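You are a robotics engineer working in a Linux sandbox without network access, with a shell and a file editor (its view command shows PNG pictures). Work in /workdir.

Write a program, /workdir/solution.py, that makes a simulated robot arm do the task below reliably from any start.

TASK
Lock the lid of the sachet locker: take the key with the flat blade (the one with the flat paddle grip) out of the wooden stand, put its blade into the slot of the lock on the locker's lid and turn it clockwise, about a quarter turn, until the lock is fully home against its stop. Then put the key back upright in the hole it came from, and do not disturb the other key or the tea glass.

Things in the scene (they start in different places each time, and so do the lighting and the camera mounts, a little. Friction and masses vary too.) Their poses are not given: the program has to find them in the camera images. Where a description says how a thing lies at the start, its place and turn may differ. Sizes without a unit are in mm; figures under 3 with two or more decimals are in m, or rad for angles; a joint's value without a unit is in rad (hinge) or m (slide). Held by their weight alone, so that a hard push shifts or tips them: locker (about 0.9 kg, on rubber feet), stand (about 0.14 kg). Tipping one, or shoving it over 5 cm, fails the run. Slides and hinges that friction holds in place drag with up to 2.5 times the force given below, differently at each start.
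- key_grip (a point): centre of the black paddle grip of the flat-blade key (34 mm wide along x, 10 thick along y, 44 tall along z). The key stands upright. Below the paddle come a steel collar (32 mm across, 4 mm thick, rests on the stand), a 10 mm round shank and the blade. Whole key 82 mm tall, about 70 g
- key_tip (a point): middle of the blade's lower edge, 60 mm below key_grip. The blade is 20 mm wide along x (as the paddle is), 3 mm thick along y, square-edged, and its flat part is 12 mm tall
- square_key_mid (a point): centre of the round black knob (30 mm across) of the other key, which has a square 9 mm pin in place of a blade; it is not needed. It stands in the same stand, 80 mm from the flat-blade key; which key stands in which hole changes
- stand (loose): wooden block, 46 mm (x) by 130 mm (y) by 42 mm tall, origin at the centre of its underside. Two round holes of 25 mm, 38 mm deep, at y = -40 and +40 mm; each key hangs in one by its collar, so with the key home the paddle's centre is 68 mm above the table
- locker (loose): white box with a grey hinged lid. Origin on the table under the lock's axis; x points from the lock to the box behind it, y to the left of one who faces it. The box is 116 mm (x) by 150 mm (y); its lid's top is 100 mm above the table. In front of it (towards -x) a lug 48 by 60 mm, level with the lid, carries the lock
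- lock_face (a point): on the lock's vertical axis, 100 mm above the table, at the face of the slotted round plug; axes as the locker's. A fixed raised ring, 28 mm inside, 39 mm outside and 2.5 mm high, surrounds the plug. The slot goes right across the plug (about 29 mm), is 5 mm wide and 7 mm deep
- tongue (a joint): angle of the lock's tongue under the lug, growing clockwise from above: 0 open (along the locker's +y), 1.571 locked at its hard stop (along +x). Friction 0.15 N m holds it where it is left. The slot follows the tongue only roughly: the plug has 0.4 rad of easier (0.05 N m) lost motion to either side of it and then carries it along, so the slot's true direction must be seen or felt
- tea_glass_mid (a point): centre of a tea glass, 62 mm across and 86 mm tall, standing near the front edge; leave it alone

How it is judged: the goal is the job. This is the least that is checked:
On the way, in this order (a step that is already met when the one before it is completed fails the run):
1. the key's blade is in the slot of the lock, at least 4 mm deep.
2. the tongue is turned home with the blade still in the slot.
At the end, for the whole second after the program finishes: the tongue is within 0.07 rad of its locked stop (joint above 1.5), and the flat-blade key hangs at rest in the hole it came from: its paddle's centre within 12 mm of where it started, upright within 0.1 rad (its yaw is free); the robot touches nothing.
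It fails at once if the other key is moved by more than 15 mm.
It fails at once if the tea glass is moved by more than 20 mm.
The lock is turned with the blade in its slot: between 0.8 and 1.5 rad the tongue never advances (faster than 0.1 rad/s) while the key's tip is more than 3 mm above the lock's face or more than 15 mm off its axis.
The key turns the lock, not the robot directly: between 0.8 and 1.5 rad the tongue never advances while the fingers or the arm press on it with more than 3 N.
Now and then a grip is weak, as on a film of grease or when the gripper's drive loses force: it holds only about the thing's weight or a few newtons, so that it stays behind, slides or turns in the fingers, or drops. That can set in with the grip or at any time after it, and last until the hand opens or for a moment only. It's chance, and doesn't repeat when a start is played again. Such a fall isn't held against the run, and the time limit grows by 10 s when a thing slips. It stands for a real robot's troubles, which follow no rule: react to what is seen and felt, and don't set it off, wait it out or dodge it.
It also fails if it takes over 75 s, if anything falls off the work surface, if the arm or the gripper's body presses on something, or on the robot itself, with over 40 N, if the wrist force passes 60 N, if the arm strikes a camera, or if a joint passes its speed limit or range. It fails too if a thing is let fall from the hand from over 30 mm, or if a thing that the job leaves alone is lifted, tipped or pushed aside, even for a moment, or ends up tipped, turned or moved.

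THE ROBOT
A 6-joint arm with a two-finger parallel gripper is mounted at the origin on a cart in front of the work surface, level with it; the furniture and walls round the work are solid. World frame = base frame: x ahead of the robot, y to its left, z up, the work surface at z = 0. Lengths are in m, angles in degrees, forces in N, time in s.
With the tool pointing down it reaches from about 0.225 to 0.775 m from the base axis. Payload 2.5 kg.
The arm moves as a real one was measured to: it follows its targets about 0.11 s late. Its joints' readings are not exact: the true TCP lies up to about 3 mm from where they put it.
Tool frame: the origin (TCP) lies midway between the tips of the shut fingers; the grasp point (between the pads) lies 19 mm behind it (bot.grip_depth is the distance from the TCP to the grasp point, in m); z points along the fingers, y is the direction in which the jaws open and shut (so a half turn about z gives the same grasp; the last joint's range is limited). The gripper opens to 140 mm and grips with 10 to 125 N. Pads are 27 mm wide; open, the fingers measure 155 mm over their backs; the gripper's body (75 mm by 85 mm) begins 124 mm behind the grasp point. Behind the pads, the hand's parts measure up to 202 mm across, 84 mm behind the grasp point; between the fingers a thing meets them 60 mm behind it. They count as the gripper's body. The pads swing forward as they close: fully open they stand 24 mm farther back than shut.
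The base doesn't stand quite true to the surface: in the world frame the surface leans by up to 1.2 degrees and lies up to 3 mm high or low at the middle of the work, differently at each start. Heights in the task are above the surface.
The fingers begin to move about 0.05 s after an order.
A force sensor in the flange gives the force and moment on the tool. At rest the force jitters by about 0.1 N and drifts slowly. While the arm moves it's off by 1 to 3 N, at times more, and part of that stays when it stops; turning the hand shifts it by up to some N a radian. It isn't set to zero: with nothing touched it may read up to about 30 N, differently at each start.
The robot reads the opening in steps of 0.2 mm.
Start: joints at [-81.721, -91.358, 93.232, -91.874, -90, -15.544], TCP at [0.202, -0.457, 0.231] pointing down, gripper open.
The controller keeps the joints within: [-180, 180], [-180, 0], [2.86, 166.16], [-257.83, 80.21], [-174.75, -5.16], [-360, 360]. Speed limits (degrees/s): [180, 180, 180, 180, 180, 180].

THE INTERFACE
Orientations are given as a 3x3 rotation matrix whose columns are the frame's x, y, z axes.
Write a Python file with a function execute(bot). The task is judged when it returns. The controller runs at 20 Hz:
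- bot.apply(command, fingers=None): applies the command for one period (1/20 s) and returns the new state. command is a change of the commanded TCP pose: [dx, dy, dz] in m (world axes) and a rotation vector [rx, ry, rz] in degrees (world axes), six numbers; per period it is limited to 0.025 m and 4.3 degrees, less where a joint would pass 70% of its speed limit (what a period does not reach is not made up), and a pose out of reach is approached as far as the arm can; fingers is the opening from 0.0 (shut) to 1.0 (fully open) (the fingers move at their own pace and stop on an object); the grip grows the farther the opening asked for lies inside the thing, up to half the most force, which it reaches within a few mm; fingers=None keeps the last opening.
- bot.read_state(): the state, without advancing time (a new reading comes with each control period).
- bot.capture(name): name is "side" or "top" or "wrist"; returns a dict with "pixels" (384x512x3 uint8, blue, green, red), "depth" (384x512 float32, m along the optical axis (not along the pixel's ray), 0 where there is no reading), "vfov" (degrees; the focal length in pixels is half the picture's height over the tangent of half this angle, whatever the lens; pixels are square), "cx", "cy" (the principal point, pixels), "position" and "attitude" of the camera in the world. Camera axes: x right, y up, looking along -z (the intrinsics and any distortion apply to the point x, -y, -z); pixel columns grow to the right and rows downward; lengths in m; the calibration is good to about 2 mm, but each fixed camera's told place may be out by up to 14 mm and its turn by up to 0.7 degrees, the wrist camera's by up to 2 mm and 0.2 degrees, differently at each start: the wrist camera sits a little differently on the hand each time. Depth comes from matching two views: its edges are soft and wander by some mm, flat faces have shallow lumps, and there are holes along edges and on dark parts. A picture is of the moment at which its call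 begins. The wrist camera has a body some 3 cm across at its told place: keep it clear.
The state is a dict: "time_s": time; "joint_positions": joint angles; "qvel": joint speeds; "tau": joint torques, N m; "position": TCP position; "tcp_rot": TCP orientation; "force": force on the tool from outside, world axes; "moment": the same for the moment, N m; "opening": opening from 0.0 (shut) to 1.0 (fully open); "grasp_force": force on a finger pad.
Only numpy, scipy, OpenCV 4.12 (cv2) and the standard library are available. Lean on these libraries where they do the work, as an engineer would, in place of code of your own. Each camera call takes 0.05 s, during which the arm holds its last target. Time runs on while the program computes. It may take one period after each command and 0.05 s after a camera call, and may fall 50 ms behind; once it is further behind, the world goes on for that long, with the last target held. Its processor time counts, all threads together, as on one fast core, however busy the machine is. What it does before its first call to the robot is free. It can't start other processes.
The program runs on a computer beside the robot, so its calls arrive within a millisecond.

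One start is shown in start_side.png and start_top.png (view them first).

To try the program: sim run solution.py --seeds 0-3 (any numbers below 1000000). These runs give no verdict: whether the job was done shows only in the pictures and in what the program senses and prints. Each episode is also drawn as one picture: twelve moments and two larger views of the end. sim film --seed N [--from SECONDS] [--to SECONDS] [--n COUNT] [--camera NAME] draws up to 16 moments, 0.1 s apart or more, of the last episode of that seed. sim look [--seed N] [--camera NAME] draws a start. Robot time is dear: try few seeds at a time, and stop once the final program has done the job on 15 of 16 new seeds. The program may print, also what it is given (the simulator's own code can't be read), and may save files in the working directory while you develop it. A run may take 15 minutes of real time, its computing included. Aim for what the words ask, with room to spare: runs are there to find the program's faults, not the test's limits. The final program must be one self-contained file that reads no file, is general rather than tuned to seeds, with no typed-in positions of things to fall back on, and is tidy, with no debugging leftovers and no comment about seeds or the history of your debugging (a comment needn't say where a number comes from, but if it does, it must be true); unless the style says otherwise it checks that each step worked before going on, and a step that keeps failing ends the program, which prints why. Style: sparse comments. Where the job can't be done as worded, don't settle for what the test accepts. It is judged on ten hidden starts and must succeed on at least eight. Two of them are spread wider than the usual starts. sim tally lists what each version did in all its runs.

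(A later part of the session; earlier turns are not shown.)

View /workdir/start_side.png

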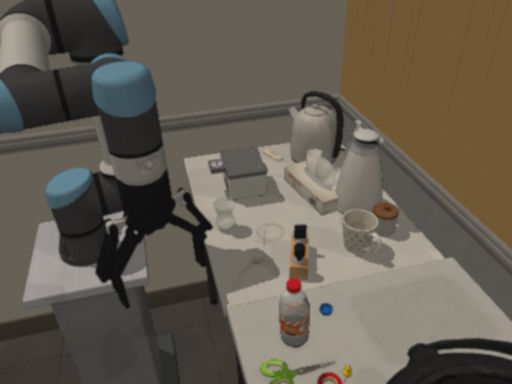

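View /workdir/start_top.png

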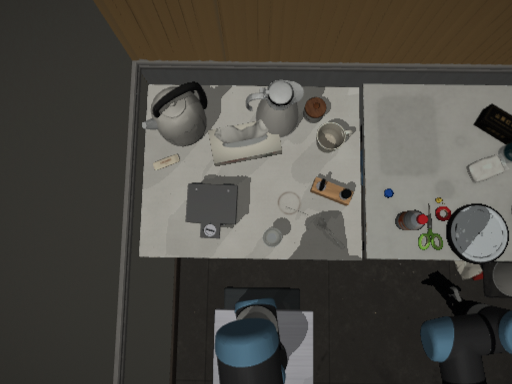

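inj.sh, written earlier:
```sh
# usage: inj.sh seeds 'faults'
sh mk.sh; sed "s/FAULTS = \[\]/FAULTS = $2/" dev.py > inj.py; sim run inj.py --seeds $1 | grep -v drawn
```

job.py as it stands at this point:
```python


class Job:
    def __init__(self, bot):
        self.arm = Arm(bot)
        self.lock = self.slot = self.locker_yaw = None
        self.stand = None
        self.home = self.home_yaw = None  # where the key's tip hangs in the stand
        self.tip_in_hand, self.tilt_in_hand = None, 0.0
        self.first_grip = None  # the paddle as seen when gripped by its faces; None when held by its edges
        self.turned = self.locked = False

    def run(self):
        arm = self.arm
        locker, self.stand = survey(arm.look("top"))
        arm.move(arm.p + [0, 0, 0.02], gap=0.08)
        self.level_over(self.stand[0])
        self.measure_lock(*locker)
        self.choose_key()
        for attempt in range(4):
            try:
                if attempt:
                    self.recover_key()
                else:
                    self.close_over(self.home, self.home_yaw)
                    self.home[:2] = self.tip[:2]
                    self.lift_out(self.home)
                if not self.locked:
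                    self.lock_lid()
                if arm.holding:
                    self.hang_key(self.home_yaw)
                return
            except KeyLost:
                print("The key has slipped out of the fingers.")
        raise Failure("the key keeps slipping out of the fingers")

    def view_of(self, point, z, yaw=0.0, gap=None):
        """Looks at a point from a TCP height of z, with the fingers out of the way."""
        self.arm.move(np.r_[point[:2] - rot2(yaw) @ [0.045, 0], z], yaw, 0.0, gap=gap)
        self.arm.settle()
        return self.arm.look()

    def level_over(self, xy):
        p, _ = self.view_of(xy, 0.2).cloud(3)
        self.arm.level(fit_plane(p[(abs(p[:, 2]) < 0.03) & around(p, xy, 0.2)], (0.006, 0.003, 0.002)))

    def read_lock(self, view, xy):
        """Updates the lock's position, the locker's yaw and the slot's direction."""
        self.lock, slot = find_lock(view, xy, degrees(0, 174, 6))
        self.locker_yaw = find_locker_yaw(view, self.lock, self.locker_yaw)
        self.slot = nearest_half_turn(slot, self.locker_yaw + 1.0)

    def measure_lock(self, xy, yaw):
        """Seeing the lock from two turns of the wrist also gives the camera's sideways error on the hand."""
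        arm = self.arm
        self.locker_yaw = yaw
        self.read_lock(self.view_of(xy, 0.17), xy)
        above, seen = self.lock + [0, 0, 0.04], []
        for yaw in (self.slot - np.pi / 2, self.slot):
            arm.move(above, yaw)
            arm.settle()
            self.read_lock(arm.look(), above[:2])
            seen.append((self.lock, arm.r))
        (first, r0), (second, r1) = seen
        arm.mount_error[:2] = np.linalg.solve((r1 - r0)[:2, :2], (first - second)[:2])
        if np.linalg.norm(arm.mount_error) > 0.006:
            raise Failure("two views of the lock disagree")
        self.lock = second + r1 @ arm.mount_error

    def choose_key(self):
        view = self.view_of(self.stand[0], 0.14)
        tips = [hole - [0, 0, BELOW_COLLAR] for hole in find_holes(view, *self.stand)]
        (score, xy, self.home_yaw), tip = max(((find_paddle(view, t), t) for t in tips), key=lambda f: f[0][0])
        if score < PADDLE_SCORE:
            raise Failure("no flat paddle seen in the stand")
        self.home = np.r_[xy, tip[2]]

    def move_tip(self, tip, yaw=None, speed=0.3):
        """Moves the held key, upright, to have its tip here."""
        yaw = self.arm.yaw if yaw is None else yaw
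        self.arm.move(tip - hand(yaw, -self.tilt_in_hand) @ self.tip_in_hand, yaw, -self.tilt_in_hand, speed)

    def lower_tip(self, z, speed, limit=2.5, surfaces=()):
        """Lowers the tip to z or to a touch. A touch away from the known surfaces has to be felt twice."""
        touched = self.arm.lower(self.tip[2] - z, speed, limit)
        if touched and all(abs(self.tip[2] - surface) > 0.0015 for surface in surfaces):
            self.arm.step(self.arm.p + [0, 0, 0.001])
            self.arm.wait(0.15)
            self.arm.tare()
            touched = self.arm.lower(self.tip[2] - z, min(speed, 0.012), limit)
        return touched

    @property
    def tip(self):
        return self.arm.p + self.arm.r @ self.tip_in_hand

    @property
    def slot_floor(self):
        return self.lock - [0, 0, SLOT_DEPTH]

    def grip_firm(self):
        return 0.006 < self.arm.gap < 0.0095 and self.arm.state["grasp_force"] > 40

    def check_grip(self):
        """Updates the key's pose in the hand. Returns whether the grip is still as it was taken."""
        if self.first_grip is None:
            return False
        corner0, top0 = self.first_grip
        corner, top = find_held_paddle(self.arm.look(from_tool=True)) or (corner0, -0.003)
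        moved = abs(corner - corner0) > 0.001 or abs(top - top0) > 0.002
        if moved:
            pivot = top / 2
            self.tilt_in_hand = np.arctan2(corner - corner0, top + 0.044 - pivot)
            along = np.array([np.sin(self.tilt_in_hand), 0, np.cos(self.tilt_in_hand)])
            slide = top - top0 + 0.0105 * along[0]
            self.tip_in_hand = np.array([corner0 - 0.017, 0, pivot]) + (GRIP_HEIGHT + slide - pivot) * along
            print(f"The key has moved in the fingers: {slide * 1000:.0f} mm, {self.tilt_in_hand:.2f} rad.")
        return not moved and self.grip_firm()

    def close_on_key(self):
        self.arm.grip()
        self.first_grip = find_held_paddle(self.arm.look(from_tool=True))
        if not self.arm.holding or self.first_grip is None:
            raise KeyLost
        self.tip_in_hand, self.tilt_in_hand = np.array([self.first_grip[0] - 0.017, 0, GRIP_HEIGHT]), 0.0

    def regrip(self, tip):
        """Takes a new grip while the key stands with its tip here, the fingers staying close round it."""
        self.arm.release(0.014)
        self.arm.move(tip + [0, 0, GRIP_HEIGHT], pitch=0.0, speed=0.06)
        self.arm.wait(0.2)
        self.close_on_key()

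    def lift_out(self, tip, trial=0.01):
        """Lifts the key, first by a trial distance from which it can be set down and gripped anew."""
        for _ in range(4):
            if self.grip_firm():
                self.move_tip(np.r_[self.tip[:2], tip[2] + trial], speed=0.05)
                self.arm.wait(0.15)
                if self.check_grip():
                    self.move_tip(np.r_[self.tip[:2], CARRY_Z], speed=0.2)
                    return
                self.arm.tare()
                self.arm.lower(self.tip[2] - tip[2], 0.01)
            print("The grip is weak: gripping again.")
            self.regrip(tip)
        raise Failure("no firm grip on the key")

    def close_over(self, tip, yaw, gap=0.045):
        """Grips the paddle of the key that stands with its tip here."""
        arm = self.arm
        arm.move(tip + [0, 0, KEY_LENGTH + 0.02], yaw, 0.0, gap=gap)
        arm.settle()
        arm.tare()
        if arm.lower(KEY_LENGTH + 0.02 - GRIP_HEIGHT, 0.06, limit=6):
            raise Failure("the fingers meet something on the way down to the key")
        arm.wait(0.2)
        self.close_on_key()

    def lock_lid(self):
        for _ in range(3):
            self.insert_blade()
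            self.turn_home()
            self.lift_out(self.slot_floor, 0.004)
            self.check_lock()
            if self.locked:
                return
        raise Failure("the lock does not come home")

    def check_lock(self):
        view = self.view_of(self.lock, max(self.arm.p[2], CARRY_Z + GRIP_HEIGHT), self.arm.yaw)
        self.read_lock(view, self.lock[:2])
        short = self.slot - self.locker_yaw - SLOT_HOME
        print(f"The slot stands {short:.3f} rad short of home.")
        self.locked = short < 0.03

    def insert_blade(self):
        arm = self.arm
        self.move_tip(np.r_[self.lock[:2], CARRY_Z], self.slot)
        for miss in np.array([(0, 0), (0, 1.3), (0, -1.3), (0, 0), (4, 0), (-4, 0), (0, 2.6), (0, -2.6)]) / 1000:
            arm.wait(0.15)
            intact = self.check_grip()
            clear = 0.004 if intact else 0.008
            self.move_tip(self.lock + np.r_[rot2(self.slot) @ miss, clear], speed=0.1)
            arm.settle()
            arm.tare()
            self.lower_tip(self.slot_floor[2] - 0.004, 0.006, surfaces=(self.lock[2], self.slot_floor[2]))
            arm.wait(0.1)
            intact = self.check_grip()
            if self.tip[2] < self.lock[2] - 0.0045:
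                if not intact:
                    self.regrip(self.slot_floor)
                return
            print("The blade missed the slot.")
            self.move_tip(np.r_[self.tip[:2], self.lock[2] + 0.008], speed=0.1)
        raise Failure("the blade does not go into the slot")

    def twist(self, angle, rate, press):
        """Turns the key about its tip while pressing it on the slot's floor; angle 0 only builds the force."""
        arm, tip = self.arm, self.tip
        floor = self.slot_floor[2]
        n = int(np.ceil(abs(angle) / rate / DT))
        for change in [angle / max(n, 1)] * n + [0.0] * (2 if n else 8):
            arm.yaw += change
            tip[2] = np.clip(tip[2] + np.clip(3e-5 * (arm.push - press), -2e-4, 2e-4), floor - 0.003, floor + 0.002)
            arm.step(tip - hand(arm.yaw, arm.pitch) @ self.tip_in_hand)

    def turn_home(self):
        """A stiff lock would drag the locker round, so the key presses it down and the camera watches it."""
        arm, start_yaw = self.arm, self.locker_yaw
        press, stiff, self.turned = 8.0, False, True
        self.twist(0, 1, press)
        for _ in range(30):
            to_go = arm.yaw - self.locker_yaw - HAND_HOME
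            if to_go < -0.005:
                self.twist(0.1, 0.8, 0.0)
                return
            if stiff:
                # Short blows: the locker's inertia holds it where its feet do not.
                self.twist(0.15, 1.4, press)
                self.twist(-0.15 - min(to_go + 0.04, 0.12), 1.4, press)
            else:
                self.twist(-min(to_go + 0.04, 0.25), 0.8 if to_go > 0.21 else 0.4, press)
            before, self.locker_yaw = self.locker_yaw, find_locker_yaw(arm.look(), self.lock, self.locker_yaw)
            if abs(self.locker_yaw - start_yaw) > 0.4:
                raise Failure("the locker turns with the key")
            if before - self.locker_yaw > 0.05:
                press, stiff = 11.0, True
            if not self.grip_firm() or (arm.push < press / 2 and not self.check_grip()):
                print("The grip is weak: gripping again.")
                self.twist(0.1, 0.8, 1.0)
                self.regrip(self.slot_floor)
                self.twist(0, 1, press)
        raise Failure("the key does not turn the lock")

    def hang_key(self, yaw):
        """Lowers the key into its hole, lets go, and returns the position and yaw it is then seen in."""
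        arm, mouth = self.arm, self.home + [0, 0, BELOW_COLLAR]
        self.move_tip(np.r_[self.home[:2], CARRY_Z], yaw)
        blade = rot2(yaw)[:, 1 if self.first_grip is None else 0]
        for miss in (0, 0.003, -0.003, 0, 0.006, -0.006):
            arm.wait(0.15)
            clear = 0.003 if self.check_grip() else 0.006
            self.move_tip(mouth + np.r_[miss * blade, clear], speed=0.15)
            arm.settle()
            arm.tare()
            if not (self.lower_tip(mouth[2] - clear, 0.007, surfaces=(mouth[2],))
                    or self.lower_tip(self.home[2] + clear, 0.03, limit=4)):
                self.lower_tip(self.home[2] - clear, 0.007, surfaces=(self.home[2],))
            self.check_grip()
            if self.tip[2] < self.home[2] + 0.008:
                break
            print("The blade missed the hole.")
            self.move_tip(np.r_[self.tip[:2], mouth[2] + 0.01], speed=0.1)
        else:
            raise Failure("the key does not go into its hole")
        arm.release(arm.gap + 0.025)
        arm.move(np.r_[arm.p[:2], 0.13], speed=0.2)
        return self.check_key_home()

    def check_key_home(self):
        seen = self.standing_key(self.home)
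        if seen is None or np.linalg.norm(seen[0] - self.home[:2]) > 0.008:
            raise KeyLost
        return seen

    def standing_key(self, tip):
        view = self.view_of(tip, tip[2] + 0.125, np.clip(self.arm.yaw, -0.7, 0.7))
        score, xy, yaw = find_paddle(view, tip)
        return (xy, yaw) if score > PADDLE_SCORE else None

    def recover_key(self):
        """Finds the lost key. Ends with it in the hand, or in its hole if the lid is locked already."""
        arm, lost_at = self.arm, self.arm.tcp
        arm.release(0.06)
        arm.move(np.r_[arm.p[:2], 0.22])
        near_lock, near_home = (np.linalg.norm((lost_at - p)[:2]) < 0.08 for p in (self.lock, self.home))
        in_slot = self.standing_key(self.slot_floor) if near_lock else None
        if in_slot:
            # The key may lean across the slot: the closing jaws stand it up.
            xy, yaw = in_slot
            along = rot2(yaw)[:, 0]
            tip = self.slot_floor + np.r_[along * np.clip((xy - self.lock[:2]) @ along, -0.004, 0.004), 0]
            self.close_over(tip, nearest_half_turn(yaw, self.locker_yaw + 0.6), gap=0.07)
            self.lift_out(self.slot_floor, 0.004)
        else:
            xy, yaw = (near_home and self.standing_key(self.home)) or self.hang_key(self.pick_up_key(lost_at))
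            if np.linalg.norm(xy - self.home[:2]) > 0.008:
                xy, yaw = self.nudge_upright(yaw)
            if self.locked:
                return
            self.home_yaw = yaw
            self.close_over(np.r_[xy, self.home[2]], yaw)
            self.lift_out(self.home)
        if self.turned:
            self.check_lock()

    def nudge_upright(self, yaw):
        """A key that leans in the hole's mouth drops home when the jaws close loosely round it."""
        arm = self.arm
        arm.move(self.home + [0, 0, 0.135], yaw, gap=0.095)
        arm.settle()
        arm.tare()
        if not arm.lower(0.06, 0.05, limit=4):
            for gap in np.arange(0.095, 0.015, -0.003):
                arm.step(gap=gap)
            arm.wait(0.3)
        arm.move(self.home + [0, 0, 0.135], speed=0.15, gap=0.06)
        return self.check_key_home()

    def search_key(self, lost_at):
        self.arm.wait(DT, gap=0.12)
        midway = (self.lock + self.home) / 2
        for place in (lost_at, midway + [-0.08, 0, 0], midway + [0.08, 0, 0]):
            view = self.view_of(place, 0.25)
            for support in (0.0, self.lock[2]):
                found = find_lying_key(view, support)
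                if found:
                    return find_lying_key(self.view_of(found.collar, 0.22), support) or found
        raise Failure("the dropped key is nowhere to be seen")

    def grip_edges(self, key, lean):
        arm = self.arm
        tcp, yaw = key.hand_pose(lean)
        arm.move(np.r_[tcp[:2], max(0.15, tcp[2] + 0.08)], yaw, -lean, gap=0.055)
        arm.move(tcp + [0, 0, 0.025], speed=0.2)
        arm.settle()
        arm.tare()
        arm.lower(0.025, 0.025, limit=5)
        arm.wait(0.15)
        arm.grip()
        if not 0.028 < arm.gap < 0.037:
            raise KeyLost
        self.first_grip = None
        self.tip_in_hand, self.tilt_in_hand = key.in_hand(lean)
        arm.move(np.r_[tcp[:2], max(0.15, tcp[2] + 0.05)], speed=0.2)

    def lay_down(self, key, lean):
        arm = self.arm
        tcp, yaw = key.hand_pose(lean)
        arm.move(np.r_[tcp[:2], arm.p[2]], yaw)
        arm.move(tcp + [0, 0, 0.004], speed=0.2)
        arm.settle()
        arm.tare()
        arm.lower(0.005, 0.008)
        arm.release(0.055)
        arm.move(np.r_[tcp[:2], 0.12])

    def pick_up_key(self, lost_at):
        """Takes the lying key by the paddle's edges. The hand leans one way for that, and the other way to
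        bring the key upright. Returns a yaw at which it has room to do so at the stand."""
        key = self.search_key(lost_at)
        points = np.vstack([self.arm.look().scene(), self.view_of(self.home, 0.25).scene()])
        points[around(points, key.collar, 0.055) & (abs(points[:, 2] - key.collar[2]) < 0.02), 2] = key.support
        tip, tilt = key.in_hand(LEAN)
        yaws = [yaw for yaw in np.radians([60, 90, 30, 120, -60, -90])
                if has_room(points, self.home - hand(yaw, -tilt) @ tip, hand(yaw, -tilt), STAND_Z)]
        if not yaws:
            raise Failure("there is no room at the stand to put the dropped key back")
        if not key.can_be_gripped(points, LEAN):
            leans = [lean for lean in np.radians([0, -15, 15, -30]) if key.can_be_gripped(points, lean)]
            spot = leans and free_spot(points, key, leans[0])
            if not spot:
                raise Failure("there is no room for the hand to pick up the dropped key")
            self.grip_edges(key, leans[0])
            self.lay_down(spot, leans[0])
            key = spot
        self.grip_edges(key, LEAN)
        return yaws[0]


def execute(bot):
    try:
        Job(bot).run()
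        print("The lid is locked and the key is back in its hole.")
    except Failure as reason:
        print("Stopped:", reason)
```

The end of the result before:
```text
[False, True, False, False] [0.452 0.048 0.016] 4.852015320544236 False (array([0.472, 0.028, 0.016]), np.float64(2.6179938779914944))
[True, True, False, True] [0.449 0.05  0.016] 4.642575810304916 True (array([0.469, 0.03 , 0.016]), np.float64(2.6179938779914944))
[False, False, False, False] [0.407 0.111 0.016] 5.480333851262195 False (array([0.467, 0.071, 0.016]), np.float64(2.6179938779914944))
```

```bash
cd /workdir; python3 - <<'E'
s=open('job.py').read()
s=s.replace('''        locker, self.stand = survey(arm.look("top"))
''','''        top = arm.look("top")
        locker, self.stand = survey(top)
        points = top.scene()
        self.tall_things = points[(points[:, 2] > 0.13) & (points[:, 0] > arm.p[0] + 0.2)]
''').replace("        self.stand = None\n","        self.stand = self.tall_things = None\n")
s=s.replace("self.view_of(self.home, 0.25).scene()]","self.view_of(self.home, 0.25).scene(), self.tall_things]")
open('job.py','w').write(s)
E
sh inj.sh 17-18 '[(2.2,13,4)]'; sh inj.sh 22 '[(10.6,12,6)]'
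```

```text
seed 17: ran (71.05 s, 1.4 s of it while the program computed)
  peaks (forces smoothed over 0.04 s; joint_speed as a share of its limit): {'wrist_N': 8.79, 'joint_speed': 0.52}
  printed:
    FAULT at 13.9833 [ 0.52737832 -0.0350727   0.18821782]
    The key has slipped out of the fingers.
    The slot stands -0.001 rad short of home.
    The lid is locked and the key is back in its hole.
    LOG d/r_222253085.pkl
seed 18: ran (70.2 s, 1.4 s of it while the program computed)
  peaks (forces smoothed over 0.04 s; joint_speed as a share of its limit): {'wrist_N': 8.27, 'joint_speed': 0.69}
  printed:
    FAULT at 15.0 [ 0.53016815 -0.01793473  0.19240173]
    The key has slipped out of the fingers.
    The slot stands -0.006 rad short of home.
    The lid is locked and the key is back in its hole.
    LOG d/r_222259447.pkl
2 run
seed 22: ran (33.85 s, 0.9 s of it while the program computed)
  peaks (forces smoothed over 0.04 s; joint_speed as a share of its limit): {'wrist_N': 10.85, 'joint_speed': 0.38}
  printed:
    FAULT at 22.1417 [0.41405221 0.22428049 0.14179688]
    The slot stands 0.003 rad short of home.
    The lid is locked and the key is back in its hole.
    LOG d/r_222371529.pkl
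1 run
```

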